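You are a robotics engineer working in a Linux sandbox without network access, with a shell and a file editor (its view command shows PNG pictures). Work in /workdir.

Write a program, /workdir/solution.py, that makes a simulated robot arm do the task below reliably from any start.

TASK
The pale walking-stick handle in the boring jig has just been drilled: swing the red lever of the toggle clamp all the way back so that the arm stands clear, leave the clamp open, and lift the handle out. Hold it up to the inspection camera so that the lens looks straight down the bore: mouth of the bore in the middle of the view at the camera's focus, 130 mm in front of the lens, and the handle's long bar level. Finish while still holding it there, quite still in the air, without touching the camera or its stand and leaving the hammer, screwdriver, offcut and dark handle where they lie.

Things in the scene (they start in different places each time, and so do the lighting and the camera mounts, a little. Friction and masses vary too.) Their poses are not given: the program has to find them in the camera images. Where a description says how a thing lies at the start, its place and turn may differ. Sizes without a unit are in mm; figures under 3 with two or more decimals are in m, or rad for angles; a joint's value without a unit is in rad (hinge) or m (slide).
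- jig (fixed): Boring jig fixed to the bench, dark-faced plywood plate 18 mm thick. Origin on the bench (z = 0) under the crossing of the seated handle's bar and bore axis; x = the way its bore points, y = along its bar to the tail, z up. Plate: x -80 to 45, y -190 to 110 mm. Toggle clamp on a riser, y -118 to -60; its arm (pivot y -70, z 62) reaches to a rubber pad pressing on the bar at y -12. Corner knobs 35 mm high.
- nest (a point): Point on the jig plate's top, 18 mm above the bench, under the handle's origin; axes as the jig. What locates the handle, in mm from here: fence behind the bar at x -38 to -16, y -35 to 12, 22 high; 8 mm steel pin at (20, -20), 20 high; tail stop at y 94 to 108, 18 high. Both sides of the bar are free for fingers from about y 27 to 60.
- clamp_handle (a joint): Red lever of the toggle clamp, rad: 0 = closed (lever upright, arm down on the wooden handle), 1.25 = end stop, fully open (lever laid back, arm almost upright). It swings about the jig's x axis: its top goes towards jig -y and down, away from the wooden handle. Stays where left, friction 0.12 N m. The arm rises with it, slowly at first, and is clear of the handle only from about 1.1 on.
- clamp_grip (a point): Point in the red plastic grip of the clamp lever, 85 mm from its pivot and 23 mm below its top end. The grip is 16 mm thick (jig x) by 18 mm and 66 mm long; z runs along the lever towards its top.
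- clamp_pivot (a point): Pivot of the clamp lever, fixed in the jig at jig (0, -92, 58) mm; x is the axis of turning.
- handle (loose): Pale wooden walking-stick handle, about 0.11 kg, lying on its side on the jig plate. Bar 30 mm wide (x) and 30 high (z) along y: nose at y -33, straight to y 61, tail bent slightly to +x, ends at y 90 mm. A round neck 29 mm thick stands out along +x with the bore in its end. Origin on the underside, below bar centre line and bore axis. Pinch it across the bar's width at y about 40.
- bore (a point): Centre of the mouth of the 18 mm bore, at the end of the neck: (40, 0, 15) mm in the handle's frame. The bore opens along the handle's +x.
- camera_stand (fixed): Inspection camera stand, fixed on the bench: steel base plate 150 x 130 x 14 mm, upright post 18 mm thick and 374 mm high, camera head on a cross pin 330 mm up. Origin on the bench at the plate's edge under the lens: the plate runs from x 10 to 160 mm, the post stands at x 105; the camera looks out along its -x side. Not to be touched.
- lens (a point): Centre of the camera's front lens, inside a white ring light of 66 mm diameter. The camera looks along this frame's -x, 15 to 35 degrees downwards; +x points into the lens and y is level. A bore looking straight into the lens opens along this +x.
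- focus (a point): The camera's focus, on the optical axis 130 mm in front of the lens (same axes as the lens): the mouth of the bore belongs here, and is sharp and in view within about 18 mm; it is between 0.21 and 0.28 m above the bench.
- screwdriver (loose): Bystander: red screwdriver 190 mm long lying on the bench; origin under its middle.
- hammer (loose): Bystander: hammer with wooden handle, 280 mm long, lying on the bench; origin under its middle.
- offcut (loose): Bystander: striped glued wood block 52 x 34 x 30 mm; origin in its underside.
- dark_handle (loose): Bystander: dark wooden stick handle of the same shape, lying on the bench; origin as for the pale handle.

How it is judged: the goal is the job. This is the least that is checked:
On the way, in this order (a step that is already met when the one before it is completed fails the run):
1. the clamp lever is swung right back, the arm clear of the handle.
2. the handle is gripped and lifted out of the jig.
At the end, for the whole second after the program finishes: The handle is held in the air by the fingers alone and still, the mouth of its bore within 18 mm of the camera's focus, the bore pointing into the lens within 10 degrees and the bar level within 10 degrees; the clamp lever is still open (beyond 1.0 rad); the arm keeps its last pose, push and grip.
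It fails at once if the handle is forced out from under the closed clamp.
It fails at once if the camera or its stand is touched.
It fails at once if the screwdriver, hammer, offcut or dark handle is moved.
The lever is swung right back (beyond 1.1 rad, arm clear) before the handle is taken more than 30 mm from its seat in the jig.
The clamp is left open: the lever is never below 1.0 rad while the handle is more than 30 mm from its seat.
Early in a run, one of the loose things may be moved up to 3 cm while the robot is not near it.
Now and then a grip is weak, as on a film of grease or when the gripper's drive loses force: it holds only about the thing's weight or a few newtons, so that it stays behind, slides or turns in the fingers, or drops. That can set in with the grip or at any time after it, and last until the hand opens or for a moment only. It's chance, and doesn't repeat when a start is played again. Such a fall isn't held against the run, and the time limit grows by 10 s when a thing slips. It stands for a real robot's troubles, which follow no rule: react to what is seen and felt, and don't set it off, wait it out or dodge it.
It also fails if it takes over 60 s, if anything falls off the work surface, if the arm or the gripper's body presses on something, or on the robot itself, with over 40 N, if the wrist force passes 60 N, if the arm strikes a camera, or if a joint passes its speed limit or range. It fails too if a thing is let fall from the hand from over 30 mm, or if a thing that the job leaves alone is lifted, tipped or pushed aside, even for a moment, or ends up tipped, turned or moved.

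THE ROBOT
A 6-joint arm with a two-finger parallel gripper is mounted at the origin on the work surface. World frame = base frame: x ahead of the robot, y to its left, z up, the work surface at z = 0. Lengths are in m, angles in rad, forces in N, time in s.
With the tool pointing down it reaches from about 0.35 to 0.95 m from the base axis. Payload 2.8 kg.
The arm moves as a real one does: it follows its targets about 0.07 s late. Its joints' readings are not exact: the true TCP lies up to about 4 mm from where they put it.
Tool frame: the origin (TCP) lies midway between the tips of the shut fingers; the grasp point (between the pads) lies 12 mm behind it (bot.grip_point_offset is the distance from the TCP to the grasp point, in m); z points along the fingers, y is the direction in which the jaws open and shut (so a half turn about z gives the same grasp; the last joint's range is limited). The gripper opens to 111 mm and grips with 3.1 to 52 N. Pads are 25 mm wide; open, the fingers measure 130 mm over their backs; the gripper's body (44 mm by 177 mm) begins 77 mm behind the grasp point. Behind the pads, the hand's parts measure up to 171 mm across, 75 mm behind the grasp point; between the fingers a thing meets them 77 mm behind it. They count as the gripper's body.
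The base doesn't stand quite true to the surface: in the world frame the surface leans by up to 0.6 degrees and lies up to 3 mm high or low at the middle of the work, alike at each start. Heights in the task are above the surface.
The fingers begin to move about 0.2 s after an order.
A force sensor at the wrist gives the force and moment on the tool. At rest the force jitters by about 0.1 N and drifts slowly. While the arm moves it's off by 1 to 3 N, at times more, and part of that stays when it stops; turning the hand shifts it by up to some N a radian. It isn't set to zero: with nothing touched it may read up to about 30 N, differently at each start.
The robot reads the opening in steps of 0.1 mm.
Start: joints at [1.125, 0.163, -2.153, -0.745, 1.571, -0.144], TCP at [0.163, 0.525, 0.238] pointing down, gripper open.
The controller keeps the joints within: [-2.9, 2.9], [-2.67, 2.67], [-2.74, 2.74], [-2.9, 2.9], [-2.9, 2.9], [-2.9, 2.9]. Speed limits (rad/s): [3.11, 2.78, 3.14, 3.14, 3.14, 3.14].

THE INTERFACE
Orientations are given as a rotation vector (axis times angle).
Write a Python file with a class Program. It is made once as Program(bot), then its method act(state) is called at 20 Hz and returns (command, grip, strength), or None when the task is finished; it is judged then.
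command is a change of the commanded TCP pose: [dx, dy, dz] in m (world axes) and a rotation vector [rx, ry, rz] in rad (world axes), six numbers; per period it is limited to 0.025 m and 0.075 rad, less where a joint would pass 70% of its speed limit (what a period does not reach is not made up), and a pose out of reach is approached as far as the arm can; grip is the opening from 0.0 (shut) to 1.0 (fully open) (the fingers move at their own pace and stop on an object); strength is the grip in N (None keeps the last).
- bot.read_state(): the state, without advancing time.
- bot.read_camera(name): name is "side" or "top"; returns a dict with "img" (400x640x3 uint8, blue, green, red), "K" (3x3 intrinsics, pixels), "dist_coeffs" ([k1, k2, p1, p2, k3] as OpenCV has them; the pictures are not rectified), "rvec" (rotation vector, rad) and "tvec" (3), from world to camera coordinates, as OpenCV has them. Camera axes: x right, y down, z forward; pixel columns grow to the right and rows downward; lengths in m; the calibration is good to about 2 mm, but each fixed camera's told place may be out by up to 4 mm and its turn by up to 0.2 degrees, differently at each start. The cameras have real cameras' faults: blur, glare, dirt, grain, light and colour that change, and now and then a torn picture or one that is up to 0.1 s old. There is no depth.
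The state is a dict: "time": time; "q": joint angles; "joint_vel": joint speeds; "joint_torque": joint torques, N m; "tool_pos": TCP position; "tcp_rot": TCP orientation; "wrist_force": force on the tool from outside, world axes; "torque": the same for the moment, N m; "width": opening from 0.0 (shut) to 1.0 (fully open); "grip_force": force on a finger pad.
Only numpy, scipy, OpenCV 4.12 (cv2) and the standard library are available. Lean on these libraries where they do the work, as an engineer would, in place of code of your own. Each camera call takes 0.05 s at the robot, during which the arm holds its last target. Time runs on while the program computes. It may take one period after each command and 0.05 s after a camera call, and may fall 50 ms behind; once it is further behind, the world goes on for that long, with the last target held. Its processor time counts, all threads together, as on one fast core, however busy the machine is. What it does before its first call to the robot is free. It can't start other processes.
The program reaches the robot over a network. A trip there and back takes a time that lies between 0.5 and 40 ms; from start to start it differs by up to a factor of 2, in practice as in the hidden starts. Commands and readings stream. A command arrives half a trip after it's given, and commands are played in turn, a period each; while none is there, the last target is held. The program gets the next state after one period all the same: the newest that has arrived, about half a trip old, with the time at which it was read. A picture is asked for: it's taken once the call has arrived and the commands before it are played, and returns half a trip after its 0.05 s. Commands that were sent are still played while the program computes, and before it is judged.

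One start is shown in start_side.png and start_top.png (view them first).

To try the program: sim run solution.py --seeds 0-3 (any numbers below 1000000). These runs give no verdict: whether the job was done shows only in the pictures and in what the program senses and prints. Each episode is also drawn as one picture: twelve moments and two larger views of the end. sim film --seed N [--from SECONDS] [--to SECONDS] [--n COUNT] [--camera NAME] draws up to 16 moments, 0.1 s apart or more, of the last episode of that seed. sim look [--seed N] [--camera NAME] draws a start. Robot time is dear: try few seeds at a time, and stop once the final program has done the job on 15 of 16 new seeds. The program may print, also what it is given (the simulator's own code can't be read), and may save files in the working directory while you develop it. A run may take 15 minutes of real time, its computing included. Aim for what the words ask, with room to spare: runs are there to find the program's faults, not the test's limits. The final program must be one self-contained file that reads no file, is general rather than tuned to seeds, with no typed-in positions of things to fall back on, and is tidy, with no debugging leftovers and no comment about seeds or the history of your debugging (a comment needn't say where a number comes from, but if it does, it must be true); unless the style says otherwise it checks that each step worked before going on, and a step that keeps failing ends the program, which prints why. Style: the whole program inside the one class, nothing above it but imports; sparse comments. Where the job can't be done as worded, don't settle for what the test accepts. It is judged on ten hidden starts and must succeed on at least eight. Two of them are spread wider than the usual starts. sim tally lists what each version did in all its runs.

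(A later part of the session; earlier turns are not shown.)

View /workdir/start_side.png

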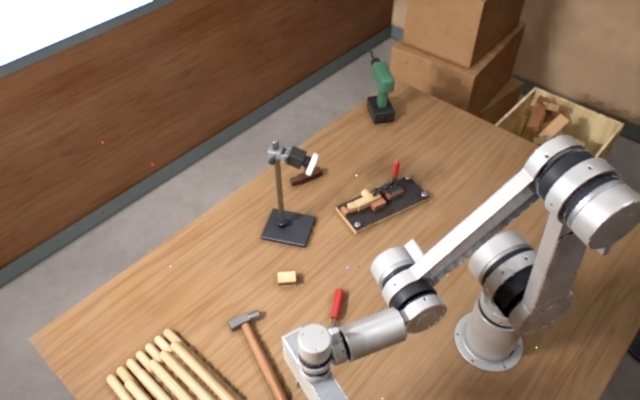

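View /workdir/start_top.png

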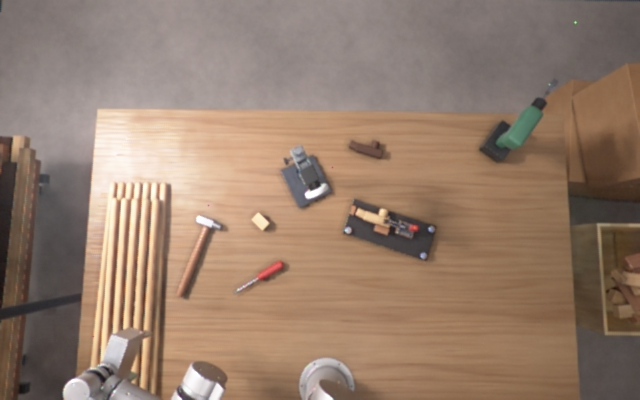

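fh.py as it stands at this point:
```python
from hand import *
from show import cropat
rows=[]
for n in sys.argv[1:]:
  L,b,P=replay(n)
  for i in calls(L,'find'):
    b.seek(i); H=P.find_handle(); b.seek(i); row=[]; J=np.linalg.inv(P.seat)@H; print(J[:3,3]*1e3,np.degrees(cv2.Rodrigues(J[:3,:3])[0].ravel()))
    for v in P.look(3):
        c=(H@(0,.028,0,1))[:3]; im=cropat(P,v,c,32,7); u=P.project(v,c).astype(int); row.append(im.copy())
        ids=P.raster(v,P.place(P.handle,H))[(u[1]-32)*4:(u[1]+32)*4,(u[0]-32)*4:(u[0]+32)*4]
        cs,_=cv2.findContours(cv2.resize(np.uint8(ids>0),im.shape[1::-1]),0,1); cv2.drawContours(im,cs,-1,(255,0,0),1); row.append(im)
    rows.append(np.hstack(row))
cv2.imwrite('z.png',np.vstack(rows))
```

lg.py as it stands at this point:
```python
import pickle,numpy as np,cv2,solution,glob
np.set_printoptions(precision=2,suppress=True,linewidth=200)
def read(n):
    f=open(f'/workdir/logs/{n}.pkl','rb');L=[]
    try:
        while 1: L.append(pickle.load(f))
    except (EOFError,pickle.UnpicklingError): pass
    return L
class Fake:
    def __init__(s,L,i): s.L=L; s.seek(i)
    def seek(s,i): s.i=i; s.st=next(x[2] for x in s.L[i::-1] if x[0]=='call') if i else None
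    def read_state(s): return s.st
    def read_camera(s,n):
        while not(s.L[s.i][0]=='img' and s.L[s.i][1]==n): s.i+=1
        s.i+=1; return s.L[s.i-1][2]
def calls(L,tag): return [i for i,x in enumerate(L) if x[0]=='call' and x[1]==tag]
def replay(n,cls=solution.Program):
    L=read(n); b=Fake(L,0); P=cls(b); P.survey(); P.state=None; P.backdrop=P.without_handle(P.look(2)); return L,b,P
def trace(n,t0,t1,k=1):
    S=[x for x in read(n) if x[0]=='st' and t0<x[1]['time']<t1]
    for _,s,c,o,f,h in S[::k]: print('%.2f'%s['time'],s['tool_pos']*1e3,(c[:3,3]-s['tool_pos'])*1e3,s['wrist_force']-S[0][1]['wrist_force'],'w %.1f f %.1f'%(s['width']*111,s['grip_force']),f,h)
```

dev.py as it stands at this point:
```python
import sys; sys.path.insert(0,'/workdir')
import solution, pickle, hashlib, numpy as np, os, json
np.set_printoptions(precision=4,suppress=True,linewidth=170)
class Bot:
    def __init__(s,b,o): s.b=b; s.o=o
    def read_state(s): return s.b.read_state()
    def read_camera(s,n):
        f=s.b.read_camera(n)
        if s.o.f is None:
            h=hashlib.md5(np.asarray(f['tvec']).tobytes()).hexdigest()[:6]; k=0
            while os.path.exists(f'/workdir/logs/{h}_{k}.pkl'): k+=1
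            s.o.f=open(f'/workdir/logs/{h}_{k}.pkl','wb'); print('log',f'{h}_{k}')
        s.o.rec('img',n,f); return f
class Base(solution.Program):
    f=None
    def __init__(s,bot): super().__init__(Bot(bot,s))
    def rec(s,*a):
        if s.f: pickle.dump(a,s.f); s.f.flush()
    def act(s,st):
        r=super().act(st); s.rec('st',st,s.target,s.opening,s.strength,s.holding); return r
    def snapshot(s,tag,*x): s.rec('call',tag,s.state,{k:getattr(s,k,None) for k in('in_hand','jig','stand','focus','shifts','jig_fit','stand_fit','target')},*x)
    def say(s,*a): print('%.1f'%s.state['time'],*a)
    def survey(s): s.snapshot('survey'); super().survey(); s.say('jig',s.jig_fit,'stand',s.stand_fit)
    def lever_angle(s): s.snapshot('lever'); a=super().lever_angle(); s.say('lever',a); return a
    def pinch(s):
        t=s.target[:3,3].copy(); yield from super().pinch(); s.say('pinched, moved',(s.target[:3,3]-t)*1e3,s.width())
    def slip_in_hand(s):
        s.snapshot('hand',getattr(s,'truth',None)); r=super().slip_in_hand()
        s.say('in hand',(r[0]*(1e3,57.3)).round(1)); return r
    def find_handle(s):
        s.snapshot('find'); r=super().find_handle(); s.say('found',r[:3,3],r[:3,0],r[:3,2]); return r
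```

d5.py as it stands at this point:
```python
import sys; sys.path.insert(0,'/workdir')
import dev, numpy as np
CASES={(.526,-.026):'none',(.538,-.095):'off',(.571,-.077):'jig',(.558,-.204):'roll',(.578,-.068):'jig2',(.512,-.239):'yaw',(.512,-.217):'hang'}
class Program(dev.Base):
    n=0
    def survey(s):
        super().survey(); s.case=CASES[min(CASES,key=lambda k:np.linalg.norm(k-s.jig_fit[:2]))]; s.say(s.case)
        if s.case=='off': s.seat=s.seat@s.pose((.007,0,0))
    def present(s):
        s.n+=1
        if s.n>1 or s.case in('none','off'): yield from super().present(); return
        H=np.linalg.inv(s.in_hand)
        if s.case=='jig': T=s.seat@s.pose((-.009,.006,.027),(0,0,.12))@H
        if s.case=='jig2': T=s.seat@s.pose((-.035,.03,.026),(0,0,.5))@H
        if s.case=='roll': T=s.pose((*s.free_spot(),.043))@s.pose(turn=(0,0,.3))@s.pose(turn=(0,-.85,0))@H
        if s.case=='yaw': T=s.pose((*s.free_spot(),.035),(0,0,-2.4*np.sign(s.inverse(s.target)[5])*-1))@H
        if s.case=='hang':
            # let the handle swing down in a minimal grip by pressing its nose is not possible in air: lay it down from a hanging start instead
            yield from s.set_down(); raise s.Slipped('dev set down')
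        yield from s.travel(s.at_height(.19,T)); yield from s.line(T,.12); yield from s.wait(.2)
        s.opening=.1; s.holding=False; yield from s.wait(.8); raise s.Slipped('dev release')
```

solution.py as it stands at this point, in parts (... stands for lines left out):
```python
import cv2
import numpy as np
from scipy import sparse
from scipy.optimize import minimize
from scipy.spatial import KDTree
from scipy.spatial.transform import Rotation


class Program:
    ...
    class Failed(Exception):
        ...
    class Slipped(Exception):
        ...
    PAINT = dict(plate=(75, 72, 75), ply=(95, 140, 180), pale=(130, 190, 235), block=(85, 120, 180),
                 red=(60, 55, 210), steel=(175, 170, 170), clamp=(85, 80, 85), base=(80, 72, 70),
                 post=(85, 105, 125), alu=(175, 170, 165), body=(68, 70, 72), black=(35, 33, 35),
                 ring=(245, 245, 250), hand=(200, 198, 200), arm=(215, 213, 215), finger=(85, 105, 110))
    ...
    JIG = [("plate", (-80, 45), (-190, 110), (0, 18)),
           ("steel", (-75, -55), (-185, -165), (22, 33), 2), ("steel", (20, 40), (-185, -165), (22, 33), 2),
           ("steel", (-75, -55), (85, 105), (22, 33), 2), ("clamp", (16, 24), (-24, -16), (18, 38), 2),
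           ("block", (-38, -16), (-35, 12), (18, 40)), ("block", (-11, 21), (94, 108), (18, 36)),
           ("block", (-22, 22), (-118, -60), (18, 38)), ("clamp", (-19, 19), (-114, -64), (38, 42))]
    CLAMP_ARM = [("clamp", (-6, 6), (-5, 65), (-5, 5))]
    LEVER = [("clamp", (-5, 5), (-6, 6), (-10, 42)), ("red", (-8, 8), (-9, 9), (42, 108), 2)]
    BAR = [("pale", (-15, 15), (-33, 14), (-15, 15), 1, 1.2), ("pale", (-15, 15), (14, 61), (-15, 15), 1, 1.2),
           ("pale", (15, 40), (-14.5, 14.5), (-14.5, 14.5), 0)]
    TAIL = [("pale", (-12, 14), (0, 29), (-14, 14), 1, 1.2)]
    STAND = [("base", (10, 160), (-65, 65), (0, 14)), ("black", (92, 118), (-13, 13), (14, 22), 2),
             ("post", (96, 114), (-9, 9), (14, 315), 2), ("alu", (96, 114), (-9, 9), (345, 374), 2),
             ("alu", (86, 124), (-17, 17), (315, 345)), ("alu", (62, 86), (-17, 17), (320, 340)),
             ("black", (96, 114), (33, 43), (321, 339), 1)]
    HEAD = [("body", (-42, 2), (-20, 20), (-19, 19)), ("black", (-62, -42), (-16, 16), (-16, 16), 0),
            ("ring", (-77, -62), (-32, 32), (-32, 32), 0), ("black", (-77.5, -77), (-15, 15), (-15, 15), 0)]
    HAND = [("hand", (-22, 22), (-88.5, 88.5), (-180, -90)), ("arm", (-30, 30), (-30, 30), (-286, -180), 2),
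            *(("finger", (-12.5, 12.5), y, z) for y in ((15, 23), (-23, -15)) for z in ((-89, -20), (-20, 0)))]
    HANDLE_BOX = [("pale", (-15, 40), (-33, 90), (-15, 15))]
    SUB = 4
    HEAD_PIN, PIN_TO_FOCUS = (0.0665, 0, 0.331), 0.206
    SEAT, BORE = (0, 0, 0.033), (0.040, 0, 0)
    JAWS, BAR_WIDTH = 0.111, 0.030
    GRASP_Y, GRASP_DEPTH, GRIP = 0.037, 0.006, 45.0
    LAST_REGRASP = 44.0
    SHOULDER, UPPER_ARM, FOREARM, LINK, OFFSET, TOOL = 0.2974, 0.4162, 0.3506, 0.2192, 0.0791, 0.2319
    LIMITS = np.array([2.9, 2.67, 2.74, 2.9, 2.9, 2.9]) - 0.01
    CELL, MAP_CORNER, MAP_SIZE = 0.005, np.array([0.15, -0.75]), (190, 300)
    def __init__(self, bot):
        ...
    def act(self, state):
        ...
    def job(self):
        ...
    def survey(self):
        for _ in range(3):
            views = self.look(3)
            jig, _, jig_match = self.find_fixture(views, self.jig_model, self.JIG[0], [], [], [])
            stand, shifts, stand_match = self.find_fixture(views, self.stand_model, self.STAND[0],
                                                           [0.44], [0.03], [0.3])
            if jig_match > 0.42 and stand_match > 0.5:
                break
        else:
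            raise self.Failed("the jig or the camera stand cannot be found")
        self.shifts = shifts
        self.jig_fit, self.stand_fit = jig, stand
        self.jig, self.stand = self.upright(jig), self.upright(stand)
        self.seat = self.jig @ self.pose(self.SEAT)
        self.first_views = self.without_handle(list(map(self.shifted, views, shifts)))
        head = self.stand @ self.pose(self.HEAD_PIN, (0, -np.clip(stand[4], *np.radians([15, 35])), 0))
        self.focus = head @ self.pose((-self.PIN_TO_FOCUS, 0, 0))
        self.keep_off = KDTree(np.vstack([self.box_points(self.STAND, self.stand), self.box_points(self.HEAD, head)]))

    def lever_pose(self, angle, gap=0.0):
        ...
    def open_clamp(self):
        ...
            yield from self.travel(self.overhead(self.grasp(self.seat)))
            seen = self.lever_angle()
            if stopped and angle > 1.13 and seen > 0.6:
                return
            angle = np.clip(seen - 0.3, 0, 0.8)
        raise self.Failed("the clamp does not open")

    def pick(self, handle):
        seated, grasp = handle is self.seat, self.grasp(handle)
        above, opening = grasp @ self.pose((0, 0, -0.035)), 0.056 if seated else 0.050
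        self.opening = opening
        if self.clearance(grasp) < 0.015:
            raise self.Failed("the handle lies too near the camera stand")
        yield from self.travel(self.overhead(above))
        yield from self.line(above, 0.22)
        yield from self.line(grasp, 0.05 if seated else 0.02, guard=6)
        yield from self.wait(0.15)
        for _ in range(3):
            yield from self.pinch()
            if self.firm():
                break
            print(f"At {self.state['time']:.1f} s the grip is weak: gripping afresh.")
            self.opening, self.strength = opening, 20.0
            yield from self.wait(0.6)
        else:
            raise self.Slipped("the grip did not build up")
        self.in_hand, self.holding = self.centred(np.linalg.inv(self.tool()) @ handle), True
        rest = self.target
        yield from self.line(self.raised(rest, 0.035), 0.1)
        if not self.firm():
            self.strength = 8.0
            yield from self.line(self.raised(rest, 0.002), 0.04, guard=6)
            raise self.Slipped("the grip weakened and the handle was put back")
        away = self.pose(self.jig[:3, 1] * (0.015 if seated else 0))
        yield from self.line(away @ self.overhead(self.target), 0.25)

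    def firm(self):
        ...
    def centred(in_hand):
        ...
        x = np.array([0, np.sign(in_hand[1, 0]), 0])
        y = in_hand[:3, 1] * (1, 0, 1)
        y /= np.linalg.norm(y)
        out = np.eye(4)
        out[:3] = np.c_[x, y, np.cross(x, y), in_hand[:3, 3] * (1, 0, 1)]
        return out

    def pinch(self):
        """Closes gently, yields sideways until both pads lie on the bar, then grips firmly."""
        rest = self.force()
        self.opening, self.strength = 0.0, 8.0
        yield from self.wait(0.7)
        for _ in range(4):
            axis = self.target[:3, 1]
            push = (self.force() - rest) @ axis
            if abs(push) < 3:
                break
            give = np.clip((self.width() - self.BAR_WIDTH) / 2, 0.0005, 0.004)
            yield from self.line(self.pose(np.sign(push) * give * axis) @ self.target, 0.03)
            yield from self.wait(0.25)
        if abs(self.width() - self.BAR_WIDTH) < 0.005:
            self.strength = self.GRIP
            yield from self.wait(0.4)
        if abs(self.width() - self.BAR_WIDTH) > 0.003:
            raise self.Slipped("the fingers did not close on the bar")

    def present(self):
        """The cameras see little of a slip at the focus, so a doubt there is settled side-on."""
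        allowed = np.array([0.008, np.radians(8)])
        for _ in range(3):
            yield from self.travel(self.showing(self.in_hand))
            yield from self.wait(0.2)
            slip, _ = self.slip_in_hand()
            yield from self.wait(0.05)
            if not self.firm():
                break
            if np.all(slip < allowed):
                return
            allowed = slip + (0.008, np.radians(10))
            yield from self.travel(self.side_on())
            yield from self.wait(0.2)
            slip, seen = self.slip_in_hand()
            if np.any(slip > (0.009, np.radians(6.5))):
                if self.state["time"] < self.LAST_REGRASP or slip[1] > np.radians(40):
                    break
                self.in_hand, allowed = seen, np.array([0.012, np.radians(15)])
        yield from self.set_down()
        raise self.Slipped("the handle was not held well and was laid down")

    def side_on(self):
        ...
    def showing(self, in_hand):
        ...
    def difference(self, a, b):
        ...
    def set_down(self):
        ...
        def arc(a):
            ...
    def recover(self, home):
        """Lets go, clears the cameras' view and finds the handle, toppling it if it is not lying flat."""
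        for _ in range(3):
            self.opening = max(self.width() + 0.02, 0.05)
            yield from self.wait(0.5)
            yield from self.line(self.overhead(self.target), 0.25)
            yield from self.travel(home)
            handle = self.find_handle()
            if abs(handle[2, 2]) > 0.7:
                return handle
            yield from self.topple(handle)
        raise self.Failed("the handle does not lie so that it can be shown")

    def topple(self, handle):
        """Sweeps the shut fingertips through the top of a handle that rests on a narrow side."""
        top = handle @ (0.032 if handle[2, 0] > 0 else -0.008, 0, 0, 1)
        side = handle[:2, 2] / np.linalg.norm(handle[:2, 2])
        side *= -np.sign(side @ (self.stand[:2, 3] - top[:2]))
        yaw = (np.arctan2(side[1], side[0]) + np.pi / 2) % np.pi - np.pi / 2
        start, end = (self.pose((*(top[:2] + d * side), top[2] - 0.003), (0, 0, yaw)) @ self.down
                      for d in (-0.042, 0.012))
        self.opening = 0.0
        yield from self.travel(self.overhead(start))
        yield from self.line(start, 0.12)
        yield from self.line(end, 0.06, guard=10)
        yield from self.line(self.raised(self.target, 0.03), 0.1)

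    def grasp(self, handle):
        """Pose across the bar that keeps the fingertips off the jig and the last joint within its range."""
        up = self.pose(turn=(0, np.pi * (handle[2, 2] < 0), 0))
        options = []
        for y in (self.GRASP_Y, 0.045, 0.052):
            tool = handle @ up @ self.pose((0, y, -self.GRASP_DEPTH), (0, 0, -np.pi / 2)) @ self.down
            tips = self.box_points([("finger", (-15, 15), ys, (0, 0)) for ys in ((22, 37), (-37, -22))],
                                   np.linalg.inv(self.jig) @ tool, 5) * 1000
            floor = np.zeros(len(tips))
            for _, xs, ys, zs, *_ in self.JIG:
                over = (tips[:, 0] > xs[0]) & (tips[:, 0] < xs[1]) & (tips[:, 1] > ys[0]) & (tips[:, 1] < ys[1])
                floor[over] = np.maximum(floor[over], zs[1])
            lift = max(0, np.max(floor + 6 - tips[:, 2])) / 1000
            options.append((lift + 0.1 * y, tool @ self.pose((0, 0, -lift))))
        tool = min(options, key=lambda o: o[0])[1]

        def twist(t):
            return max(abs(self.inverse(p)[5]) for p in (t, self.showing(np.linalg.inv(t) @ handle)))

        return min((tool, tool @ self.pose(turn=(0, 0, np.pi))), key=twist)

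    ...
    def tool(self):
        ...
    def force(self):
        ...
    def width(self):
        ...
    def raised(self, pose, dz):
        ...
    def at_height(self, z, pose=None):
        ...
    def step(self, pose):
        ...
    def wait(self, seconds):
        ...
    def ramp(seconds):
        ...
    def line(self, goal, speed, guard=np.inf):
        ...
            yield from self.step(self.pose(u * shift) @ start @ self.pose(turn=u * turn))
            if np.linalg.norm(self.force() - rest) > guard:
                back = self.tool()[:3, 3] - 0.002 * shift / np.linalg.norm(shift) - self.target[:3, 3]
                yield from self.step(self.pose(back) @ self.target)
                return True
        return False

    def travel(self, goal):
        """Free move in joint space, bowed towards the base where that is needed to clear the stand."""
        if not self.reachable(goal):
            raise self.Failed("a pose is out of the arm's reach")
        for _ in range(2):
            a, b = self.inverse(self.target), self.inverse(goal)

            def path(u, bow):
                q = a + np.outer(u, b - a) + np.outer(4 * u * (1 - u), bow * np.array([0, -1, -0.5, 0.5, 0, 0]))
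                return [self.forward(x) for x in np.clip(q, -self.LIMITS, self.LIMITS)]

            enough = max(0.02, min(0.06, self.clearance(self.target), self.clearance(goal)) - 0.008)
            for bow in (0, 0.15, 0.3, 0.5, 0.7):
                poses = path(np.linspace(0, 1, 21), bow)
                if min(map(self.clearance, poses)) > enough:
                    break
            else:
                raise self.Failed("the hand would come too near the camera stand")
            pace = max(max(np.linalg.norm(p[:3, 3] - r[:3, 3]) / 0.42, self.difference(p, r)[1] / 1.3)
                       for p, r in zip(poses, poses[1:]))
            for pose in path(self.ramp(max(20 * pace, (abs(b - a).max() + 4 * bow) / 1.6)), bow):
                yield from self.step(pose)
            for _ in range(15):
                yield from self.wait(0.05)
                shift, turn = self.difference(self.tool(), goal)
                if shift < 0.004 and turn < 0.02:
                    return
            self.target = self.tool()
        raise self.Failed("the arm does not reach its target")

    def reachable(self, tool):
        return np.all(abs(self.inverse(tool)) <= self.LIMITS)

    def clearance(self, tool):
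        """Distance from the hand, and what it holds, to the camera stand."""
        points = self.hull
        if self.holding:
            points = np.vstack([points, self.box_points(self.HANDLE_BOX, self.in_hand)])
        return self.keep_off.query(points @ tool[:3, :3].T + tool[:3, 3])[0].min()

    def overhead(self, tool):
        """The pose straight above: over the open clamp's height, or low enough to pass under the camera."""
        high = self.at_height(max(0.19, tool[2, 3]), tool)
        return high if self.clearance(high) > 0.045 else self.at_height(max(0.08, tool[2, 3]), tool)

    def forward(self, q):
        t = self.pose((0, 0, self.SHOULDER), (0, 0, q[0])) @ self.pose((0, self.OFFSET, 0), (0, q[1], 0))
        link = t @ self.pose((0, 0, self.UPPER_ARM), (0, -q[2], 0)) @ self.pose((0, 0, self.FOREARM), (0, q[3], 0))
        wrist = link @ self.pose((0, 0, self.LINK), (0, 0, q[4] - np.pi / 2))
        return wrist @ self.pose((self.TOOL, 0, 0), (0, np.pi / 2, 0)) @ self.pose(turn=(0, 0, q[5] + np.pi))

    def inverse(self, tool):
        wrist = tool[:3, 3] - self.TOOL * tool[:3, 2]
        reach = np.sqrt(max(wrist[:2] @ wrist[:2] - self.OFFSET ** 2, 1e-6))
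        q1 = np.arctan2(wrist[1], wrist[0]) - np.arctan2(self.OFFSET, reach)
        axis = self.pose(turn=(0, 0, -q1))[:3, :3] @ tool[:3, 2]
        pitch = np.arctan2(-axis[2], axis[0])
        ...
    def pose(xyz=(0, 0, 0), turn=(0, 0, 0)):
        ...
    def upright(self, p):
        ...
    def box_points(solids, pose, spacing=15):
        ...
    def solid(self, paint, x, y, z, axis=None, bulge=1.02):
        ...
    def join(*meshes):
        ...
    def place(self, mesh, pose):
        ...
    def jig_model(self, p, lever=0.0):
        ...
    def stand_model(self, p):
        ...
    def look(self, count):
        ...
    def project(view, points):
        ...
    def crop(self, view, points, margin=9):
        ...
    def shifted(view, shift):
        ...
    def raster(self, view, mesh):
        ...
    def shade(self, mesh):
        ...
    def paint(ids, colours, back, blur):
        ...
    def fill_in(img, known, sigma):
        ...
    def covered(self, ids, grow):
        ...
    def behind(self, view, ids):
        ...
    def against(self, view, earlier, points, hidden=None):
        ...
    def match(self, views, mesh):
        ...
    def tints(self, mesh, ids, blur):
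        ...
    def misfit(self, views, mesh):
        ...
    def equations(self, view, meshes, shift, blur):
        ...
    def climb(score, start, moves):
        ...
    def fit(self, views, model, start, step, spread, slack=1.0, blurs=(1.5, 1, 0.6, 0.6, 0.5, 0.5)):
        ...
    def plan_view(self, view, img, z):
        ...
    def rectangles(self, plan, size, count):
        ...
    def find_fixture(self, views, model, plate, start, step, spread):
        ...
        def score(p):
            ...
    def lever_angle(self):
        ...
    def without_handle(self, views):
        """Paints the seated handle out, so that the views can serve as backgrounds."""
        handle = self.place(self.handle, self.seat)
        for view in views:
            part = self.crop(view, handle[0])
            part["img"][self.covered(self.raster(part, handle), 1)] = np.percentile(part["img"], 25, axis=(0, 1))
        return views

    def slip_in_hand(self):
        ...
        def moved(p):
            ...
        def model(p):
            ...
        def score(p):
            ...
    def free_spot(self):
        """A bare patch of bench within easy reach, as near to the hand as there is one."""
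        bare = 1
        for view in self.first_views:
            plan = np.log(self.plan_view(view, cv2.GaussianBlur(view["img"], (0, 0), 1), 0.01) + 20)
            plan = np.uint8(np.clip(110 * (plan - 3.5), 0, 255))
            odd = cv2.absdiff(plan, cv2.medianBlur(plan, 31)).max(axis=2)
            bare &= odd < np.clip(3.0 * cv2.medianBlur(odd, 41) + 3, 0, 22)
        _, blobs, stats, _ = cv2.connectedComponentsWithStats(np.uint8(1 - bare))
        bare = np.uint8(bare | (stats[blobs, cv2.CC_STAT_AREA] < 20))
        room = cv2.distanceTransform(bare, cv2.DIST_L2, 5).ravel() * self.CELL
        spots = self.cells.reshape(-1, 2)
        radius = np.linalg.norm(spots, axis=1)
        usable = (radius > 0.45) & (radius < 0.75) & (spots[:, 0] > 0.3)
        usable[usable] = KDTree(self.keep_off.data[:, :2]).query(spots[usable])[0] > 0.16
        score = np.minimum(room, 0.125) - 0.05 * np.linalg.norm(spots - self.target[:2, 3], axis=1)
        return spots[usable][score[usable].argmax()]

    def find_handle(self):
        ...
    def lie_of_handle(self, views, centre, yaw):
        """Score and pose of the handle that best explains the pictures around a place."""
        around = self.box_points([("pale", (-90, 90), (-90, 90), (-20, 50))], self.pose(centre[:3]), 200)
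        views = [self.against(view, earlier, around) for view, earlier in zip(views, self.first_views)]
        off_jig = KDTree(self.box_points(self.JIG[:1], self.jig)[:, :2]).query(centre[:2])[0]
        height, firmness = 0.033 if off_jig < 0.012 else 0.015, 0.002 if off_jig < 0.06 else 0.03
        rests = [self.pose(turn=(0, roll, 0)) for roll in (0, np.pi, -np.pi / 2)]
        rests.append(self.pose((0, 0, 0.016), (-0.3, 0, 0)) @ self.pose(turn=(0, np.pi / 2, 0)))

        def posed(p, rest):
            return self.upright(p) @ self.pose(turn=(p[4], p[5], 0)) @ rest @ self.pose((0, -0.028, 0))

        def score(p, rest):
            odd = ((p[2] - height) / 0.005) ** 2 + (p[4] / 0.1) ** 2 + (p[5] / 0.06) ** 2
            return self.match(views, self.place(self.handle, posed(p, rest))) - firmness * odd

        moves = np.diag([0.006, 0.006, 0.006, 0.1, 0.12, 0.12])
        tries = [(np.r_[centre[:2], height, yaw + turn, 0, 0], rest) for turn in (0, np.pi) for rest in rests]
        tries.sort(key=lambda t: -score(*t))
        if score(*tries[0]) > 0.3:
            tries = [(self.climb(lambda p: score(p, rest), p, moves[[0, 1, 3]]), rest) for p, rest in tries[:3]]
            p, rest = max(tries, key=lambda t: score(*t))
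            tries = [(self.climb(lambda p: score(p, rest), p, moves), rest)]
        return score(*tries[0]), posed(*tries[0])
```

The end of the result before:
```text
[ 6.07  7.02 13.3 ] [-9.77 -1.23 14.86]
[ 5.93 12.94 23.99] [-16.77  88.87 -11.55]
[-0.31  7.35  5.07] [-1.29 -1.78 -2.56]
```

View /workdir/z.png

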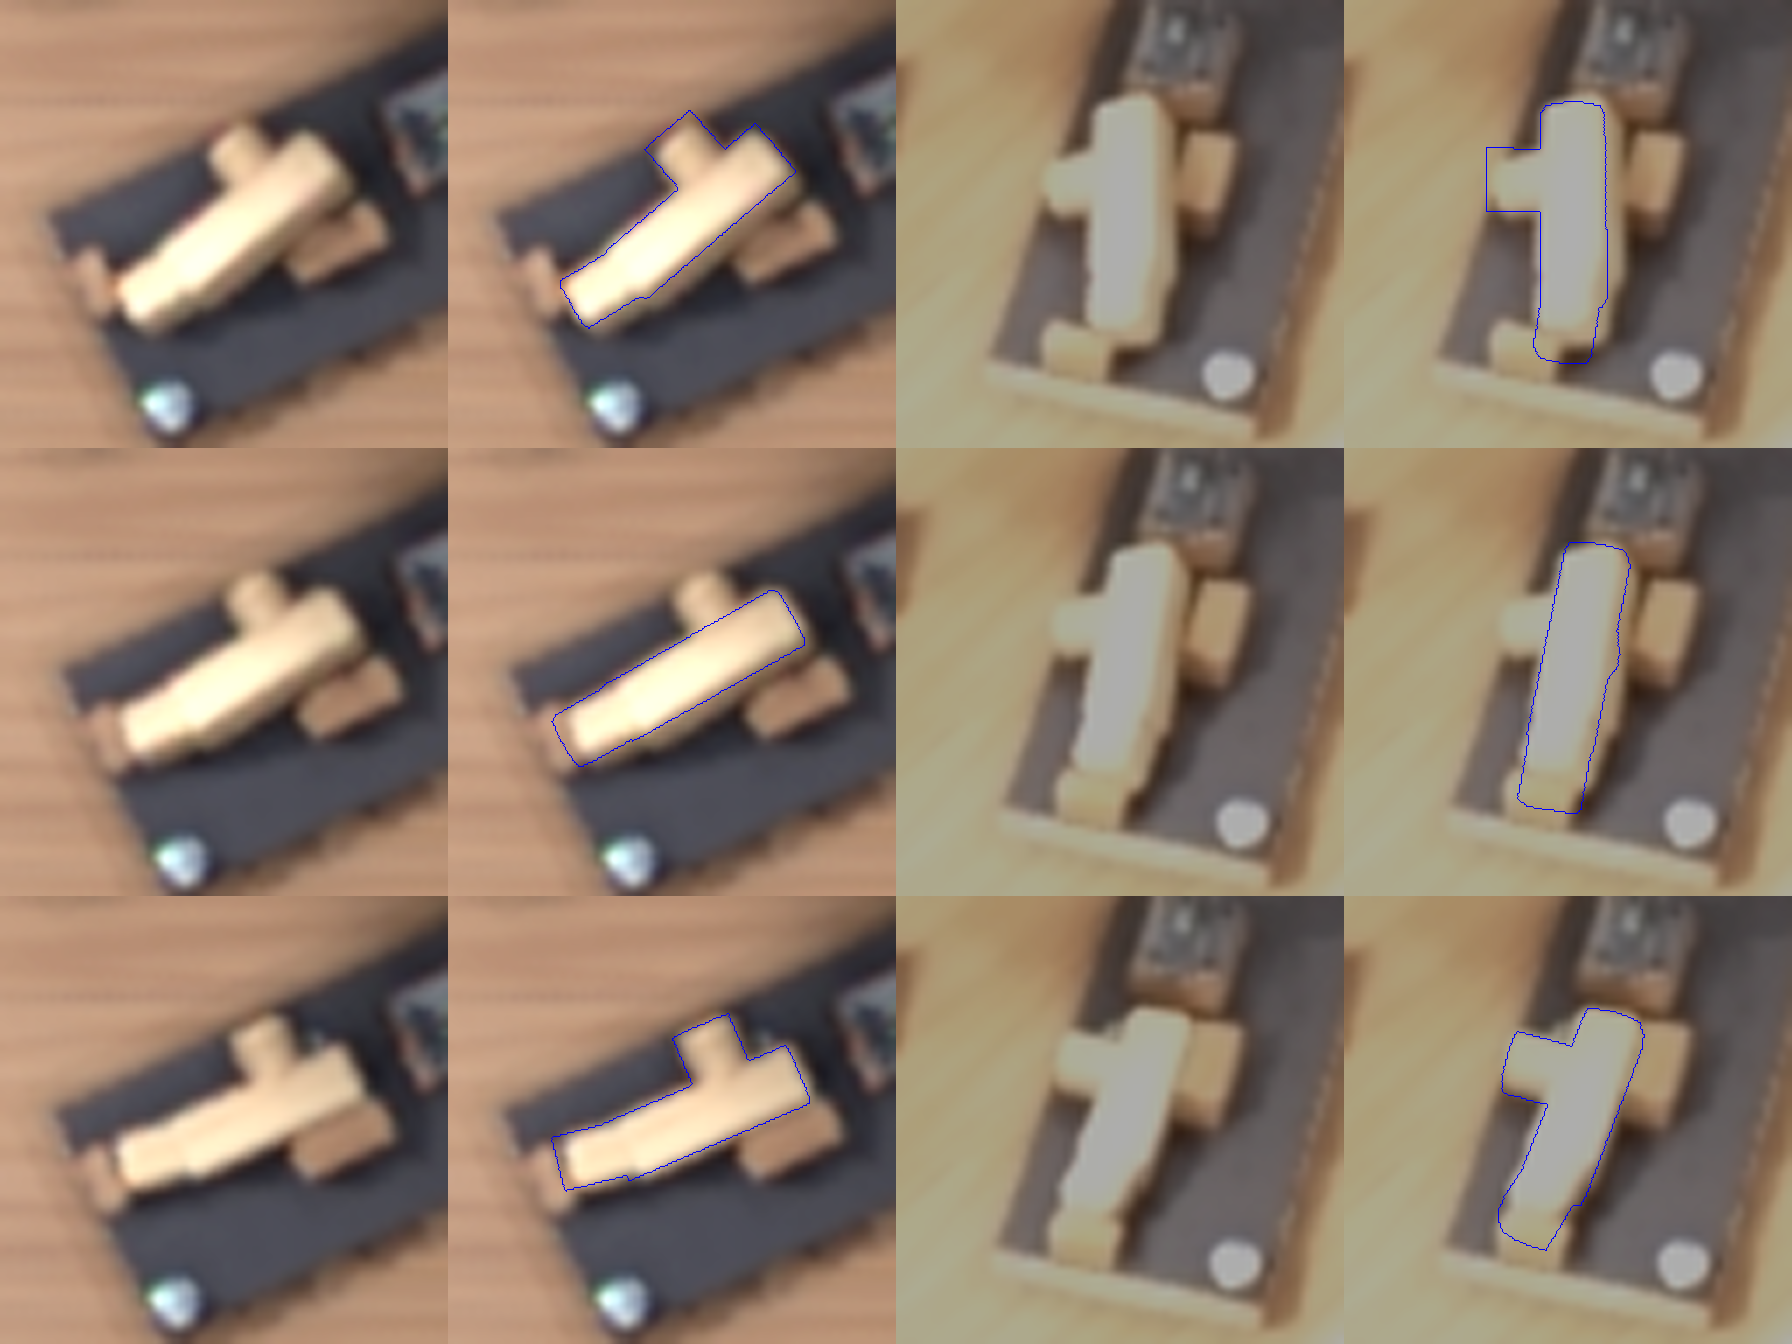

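```bash
cd /workdir; export OMP_NUM_THREADS=1 OPENBLAS_NUM_THREADS=1; python3 - <<'E'
s=open('solution.py').read()
def rep(a,b):
    global s
    assert s.count(a)==1,a
    s=s.replace(a,b)
def between(a,b,new):
    global s
    i=s.index(a); j=s.index(b,i) if b else len(s); s=s[:i]+new+s[j:]
rep("    SUB = 4\n",'    OPEN_CLAMP = [("clamp", (-10, 10), (-85, -45), (40, 140)), ("red", (-10, 10), (-200, -85), (40, 105))]\n    SUB = 4\n')
rep("        self.keep_off = KDTree(np.vstack([self.box_points(self.STAND, self.stand), self.box_points(self.HEAD, head)]))\n",
"""        self.stand_points = np.vstack([self.box_points(self.STAND, self.stand), self.box_points(self.HEAD, head)])
        self.obstacles = KDTree(self.stand_points), KDTree(self.box_points(self.OPEN_CLAMP, self.jig))
""")
rep("KDTree(self.keep_off.data[:, :2])","KDTree(self.stand_points[:, :2])")
between("    def travel(","    def reachable(",'''    def travel(self, goal):
        if not self.reachable(goal):
            raise self.Failed("a pose is out of the arm's reach")
        for _ in range(2):
            for pose in self.route(self.target, goal):
                yield from self.step(pose)
            for _ in range(15):
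                yield from self.wait(0.05)
                shift, turn = self.difference(self.tool(), goal)
                if shift < 0.004 and turn < 0.02:
                    return
            self.target = self.tool()
        raise self.Failed("the arm does not reach its target")

    def route(self, start, goal):
        """Poses of a move in joint space, bowed towards the base or upwards to clear the stand and the clamp."""
        a, b = self.inverse(start), self.inverse(goal)
        needed = np.minimum(np.minimum(self.clearance(start), self.clearance(goal)) * 0.85, (0.055, 0.035))

        def path(shares, back, up):
            for u in shares:
                pose = self.forward(a + u * (b - a))
                outwards = pose[:2, 3] / np.linalg.norm(pose[:2, 3])
                yield self.pose(4 * u * (1 - u) * np.r_[-back * outwards, up]) @ pose

        shares = np.linspace(0, 1, 31)
        for bow in sorted(product((0, 0.03, 0.06, 0.1, 0.15, 0.2), (0, 0.04, 0.08, 0.14)), key=sum):
            if all(np.all(self.clearance(p) > needed) and self.reachable(p) for p in path(shares[1:-1], *bow)):
                poses = list(path(shares, *bow))
                pace = max(max(np.linalg.norm(p[:3, 3] - r[:3, 3]) / 0.42, self.difference(p, r)[1] / 1.3,
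                               abs(self.inverse(p) - self.inverse(r)).max() / 1.6) for p, r in zip(poses, poses[1:]))
                return path(self.ramp(30 * pace), *bow)
        raise self.Failed("there is no clear way past the camera stand and the clamp")

''')
between("    def clearance(","    def forward(",'''    def clearance(self, tool):
        """Distances from the hand, and what it holds, to the camera stand and to the open clamp, up to 0.1 m."""
        points = self.hull
        if self.holding:
            points = np.vstack([points, self.box_points(self.HANDLE_BOX, self.in_hand)])
        points = points @ tool[:3, :3].T + tool[:3, 3]
        return np.array([min(0.1, tree.query(points, distance_upper_bound=0.1)[0].min()) for tree in self.obstacles])

    def overhead(self, tool):
        """The pose straight above: over the open clamp's height if the camera head leaves room for that."""
        best = self.at_height(max(0.07, tool[2, 3]), tool)
        for z in np.arange(0.09, 0.2, 0.02):
            if z > best[2, 3]:
                if self.clearance(self.at_height(z, tool))[0] < 0.04:
                    break
                best = self.at_height(z, tool)
        return best

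''')
rep("import cv2\n","from itertools import product\n\nimport cv2\n")
between("    def pick(","    def firm(",'''    def pick(self, handle):
        seated, grasp = handle is self.seat, self.grasp(handle)
        if self.clearance(grasp)[0] < 0.015:
            raise self.Failed("the handle lies too near the camera stand")
        above = grasp @ self.pose((0, 0, -0.035))
        self.opening = 0.056
        yield from self.travel(self.overhead(above))
        yield from self.line(above, 0.22)
        yield from self.line(grasp, 0.05 if seated else 0.02, guard=6)
        yield from self.wait(0.15)
        square = yield from self.pinch()
        self.in_hand, self.holding = self.centred(np.linalg.inv(self.tool()) @ handle), True
        resting = self.target
        yield from self.line(self.raised(resting, 0.035), 0.1)
        if not self.firm():
            self.strength = 8.0
            yield from self.line(self.raised(resting, 0.002), 0.04, guard=6)
            raise self.Slipped("the grip weakened and the handle was put back")
        away = self.pose(self.jig[:3, 1] * (0.015 if seated else 0))
        yield from self.line(self.overhead(away @ self.target), 0.25)
        if not square:
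            yield from self.set_down()
            raise self.Slipped("the handle was caught askew and was laid down")

''')
between("    def pinch(","    def present(",'''    def pinch(self):
        """Grips, afresh if the grip is weak or off centre. Returns whether the pads lie flat on the bar."""
        axis = self.target[:3, 1]
        for tries_left in (3, 2, 1, 0):
            rest = self.force()
            self.opening, self.strength = 0.0, 8.0
            yield from self.wait(0.65)
            if not 0.024 < self.width() < 0.048:
                raise self.Slipped("the fingers did not close on the bar")
            if abs((self.force() - rest) @ axis) < 6:
                self.strength = self.GRIP
                yield from self.wait(0.35)
            push, excess = (self.force() - rest) @ axis, abs(self.width() - self.BAR_WIDTH)
            settled = abs(push) < 6 and not 0.001 < excess < 0.006
            if self.firm() and (settled or not tries_left):
                return excess < 0.002
            print(f"At {self.state['time']:.1f} s the grip is {'weak' if settled else 'off centre'}: gripping afresh.")
            self.opening, self.strength = self.width() + 0.018, 20.0
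            yield from self.wait(0.35)
            yield from self.line(self.pose(0.003 * np.sign(push) * (abs(push) > 2) * axis) @ self.target, 0.05)
            yield from self.wait(0.15)
        raise self.Slipped("the grip did not build up")

''')
rep("if abs(handle[2, 2]) > 0.7:","if abs(handle[2, 2]) > 0.55:")
between("    def topple(","    def grasp(",'''    def topple(self, handle):
        """Tips over a handle that rests on a narrow side, by a gentle stroke of one finger against its top."""
        top = handle @ (0.03 if handle[2, 0] > 0 else -0.005, 0.005, 0, 1)
        side = handle[:2, 2] / np.linalg.norm(handle[:2, 2])
        side *= np.sign(side @ (top[:2] - self.stand[:2, 3]))
        yaw = np.arctan2(side[1], side[0]) % np.pi - np.pi / 2
        tool = self.pose((*(top[:2] + 0.03 * side), top[2]), (0, 0, yaw)) @ self.down
        self.opening = self.JAWS
        yield from self.travel(self.overhead(tool))
        yield from self.line(tool, 0.1, guard=8)
        self.opening, self.strength = 0.01, 5.0
        yield from self.wait(1.3)

''')
rep("""        up = self.pose(turn=(0, np.pi * (handle[2, 2] < 0), 0))
""","""        roll = np.arctan2(handle[2, 0], handle[2, 2])
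        lean = (roll + np.pi / 2) % np.pi - np.pi / 2
        up = self.pose(turn=(0, roll - (lean if abs(lean) < 0.25 else 0), 0))
""")
rep("(22, 37), (-37, -22)","(26, 39), (-39, -26)")
rep("""        rests.append(self.pose((0, 0, 0.016), (-0.3, 0, 0)) @ self.pose(turn=(0, np.pi / 2, 0)))
""","""        rests.append(self.pose((0, 0, 0.016), (-0.3, 0, 0)) @ self.pose(turn=(0, np.pi / 2, 0)))
        if off_jig < 0.06:
            rests += [self.pose((0, 0, 0.012), (-0.15, 0, 0)) @ self.pose(turn=(0, roll, 0))
                      for roll in (0, 0.65, np.pi - 0.65, np.pi)]
""")
between("        handle = self.place(self.handle, self.seat)\n","        return views\n\n    def slip",'''        jig = self.jig_model(self.jig_fit)
        pale = np.r_[False, jig[3] == list(self.PAINT).index("pale")]
        for view in views:
            part = self.crop(view, self.place(self.handle, self.seat)[0])
            part["img"][self.covered(pale[self.raster(part, jig)], 1)] = np.percentile(part["img"], 25, axis=(0, 1))
''')
open('solution.py','w').write(s)
s=open('dev.py').read()
s=s.replace("yield from super().pinch(); s.say('pinched, moved',(s.target[:3,3]-t)*1e3,s.width())","r=yield from super().pinch(); s.say('pinched',r,'moved',(s.target[:3,3]-t)*1e3,round(s.width()*1e3,1)); return r")
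open('dev.py','w').write(s)
s=open('d5.py').read()
s=s.replace("s.opening=.1;","s.opening=.05;")
open('d5.py','w').write(s)
E
python3 fh.py bfaa37_0
cat > plan.py <<'E'
# kinematic dry run of all free moves over many random scenes, well beyond the spread seen so far
from lg import *
from multiprocessing import Pool
from scipy.spatial import KDTree
import time,collections
def one(k):
    r=np.random.default_rng(k); P=solution.Program(None)
    while 1:
        j=np.r_[r.uniform(.41,.66),r.uniform(-.32,.04),0,r.uniform(-.75,.75)]; s=np.r_[r.uniform(.58,.77),r.uniform(.02,.33),0,r.uniform(-.15,.55),np.radians(r.uniform(15,35))]
        P.jig,P.stand=P.upright(j),P.upright(s)
        if KDTree(P.box_points(P.JIG[:1],P.jig)).query(P.box_points(P.STAND[:1],P.stand))[0].min()>.04: break
    P.find_fixture=lambda v,m,pl,*a:(j if pl[0]=='plate' else s,np.zeros((2,2)),1); P.look=lambda n:[]; P.survey(); P.first_views=[0,dict(eye=np.array([-.15,.82,1.32]))]
    home=P.forward([1.125,.163,-2.153,-.745,1.571,-.144]); out={}; worst=0
    def go(name,a,b):
        nonlocal worst
        t=time.process_time()
        if not P.reachable(b): out[name]='unreach'; return
        try: ps=list(P.route(a,b))
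        except P.Failed: out[name]='noway'; return
        worst=max(worst,time.process_time()-t); c=np.min([P.clearance(p) for p in ps],0); z=min(p[2,3] for p in ps)
        st=max(np.linalg.norm(p[:3,3]-q[:3,3]) for p,q in zip(ps,ps[1:]))
        if c[0]<.025 or c[1]<.015 or z<.06 or st>.025: out[name]='close %.0f %.0f z%.0f st%.0f'%(*c*1e3,z*1e3,st*1e3)
    go('lever',home,P.raised(P.lever_pose(0,.014),.06)); g=P.grasp(P.seat); o=P.overhead(g)
    if not P.reachable(g): out['grasp']='unreach'
    if min(P.clearance(P.lever_pose(a))[0] for a in(0,.6,1.25))<.02: out['push']='close'
    go('toseat',P.overhead(P.raised(P.lever_pose(1.25),.02)),o)
    P.in_hand=np.linalg.inv(g)@P.seat; P.holding=True; o=P.overhead(P.pose(P.jig[:3,1]*.015)@P.raised(g,.035)); sh=P.showing(P.in_hand)
    go('show',o,sh); P.target=sh; so=P.side_on(); go('side',sh,so); go('back',so,sh)
    P.holding=False; go('home',P.overhead(sh),home)
    u=r.uniform(); xy=u*P.focus[:2,3]+(1-u)*P.seat[:2,3]+r.normal(0,.03,2)
    H=P.pose((*xy,.015),(0,0,r.uniform(-np.pi,np.pi)))@P.pose(turn=(0,np.pi*r.integers(2),0))
    if KDTree(P.box_points(P.JIG[:1],P.jig)[:,:2]).query(xy)[0]>.06:
        g=P.grasp(H); o=P.overhead(g); go('redo',home,o); P.in_hand=np.linalg.inv(g)@H; P.holding=True; sh=P.showing(P.in_hand); go('reshow',o,sh); P.target=sh; go('reside',sh,P.side_on())
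    return k,j,s,out,worst
r=Pool(4).map(one,range(400)); print(collections.Counter((k,v[:5]) for x in r for k,v in x[3].items()),max(x[4] for x in r))
for x in [x for x in r if x[3]][:45]: print(x[0],x[1][[0,1,3]],x[2][[0,1,3,4]],x[3])
E
python3 plan.py
```

View /workdir/z.png

```text
[ 5.41  8.27 16.51] [-8.91  1.68 14.39]
[ 7.46  9.72 16.89] [-10.68   1.63   6.47]
[0.38 6.63 4.36] [ 0.25 -1.86 -2.07]
Counter({('redo', 'close'): 16, ('reshow', 'close'): 14, ('show', 'unrea'): 6, ('side', 'noway'): 6, ('back', 'unrea'): 6, ('home', 'noway'): 6, ('redo', 'noway'): 4, ('grasp', 'unrea'): 1, ('toseat', 'noway'): 1, ('lever', 'noway'): 1, ('reshow', 'unrea'): 1, ('reside', 'noway'): 1, ('show', 'noway'): 1}) 0.15923264200000098
13 [0.41 0.01 0.73] [ 0.63  0.27 -0.09  0.41] {'grasp': 'unreach'}
16 [ 0.55 -0.16 -0.61] [ 0.65  0.21 -0.13  0.57] {'redo': 'close 18 100 z70 st18', 'reshow': 'close 21 100 z70 st8'}
18 [ 0.51 -0.06 -0.33] [0.6  0.32 0.24 0.49] {'redo': 'close 1 100 z70 st19', 'reshow': 'close 6 100 z70 st7'}
57 [ 0.58 -0.15  0.51] [ 0.64  0.14 -0.04  0.41] {'redo': 'close 17 100 z70 st18', 'reshow': 'close 20 100 z70 st8'}
59 [ 0.65 -0.28  0.65] [ 0.66  0.24 -0.07  0.44] {'redo': 'noway'}
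63 [ 0.55  0.04 -0.45] [ 0.68  0.08 -0.03  0.39] {'toseat': 'noway'}
75 [ 0.46 -0.26  0.25] [0.71 0.31 0.38 0.59] {'redo': 'close 3 100 z70 st20', 'reshow': 'close 3 100 z70 st12'}
79 [ 0.64 -0.29  0.63] [ 0.59  0.05 -0.06  0.43] {'lever': 'noway'}
89 [ 0.55 -0.04  0.35] [0.58 0.19 0.48 0.53] {'show': 'unreach', 'side': 'noway', 'back': 'unreach', 'home': 'noway'}
90 [ 0.5  -0.07  0.03] [ 0.66  0.24 -0.06  0.51] {'redo': 'close 19 100 z70 st20', 'reshow': 'close 19 100 z70 st10'}
112 [ 0.44 -0.02  0.45] [0.58 0.04 0.2  0.55] {'show': 'unreach', 'side': 'noway', 'back': 'unreach', 'home': 'noway'}
123 [ 0.58 -0.3  -0.42] [0.62 0.07 0.42 0.58] {'show': 'unreach', 'side': 'noway', 'back': 'unreach', 'home': 'noway'}
144 [ 0.61 -0.3  -0.3 ] [ 0.6   0.11 -0.1   0.59] {'redo': 'close 3 100 z70 st18', 'reshow': 'close 2 100 z70 st8'}
156 [ 0.44 -0.32 -0.6 ] [0.59 0.1  0.38 0.59] {'show': 'unreach', 'side': 'noway', 'back': 'unreach', 'home': 'noway', 'reshow': 'unreach', 'reside': 'noway'}
174 [ 0.63 -0.02  0.28] [ 0.58  0.31 -0.11  0.45] {'redo': 'noway'}
175 [ 0.47 -0.23 -0.26] [0.72 0.26 0.5  0.57] {'redo': 'close 5 100 z70 st20', 'reshow': 'close 6 100 z70 st7'}
180 [ 0.55 -0.08  0.08] [0.62 0.08 0.22 0.37] {'show': 'noway'}
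201 [ 0.66 -0.13 -0.02] [0.69 0.23 0.21 0.31] {'redo': 'noway'}
202 [ 0.5  -0.16  0.47] [0.71 0.11 0.16 0.46] {'redo': 'close 19 100 z70 st20', 'reshow': 'close 23 100 z70 st10'}
209 [ 0.48 -0.11  0.28] [0.58 0.06 0.37 0.53] {'show': 'unreach', 'side': 'noway', 'back': 'unreach', 'home': 'noway'}
224 [ 0.55 -0.23  0.17] [0.6  0.27 0.29 0.35] {'redo': 'close 3 100 z70 st21', 'reshow': 'close 4 100 z70 st11'}
229 [ 0.5  -0.18  0.42] [0.67 0.02 0.26 0.59] {'redo': 'close 22 100 z70 st20'}
242 [ 0.43 -0.01 -0.12] [0.6  0.24 0.07 0.39] {'redo': 'close 22 100 z70 st21'}
248 [ 0.57 -0.06 -0.68] [0.73 0.26 0.08 0.56] {'redo': 'close 23 100 z70 st19'}
266 [ 0.46 -0.15  0.62] [0.63 0.12 0.09 0.38] {'reshow': 'close 24 100 z70 st4'}
285 [ 0.42 -0.23  0.69] [0.59 0.12 0.49 0.35] {'redo': 'close 20 100 z70 st16', 'reshow': 'close 20 100 z70 st17'}
302 [ 0.6  -0.07  0.75] [0.69 0.08 0.02 0.51] {'redo': 'close 2 76 z70 st20', 'reshow': 'close 2 76 z70 st9'}
312 [ 0.55 -0.19  0.09] [0.58 0.19 0.03 0.27] {'redo': 'noway'}
323 [ 0.48 -0.02  0.71] [0.72 0.06 0.35 0.47] {'redo': 'close 2 100 z70 st21', 'reshow': 'close 2 61 z70 st9'}
328 [ 0.64 -0.18  0.4 ] [0.71 0.27 0.3  0.42] {'redo': 'close 23 100 z70 st20', 'reshow': 'close 23 100 z70 st6'}
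378 [ 0.55 -0.27 -0.53] [0.58 0.09 0.43 0.6 ] {'show': 'unreach', 'side': 'noway', 'back': 'unreach', 'home': 'noway'}
```

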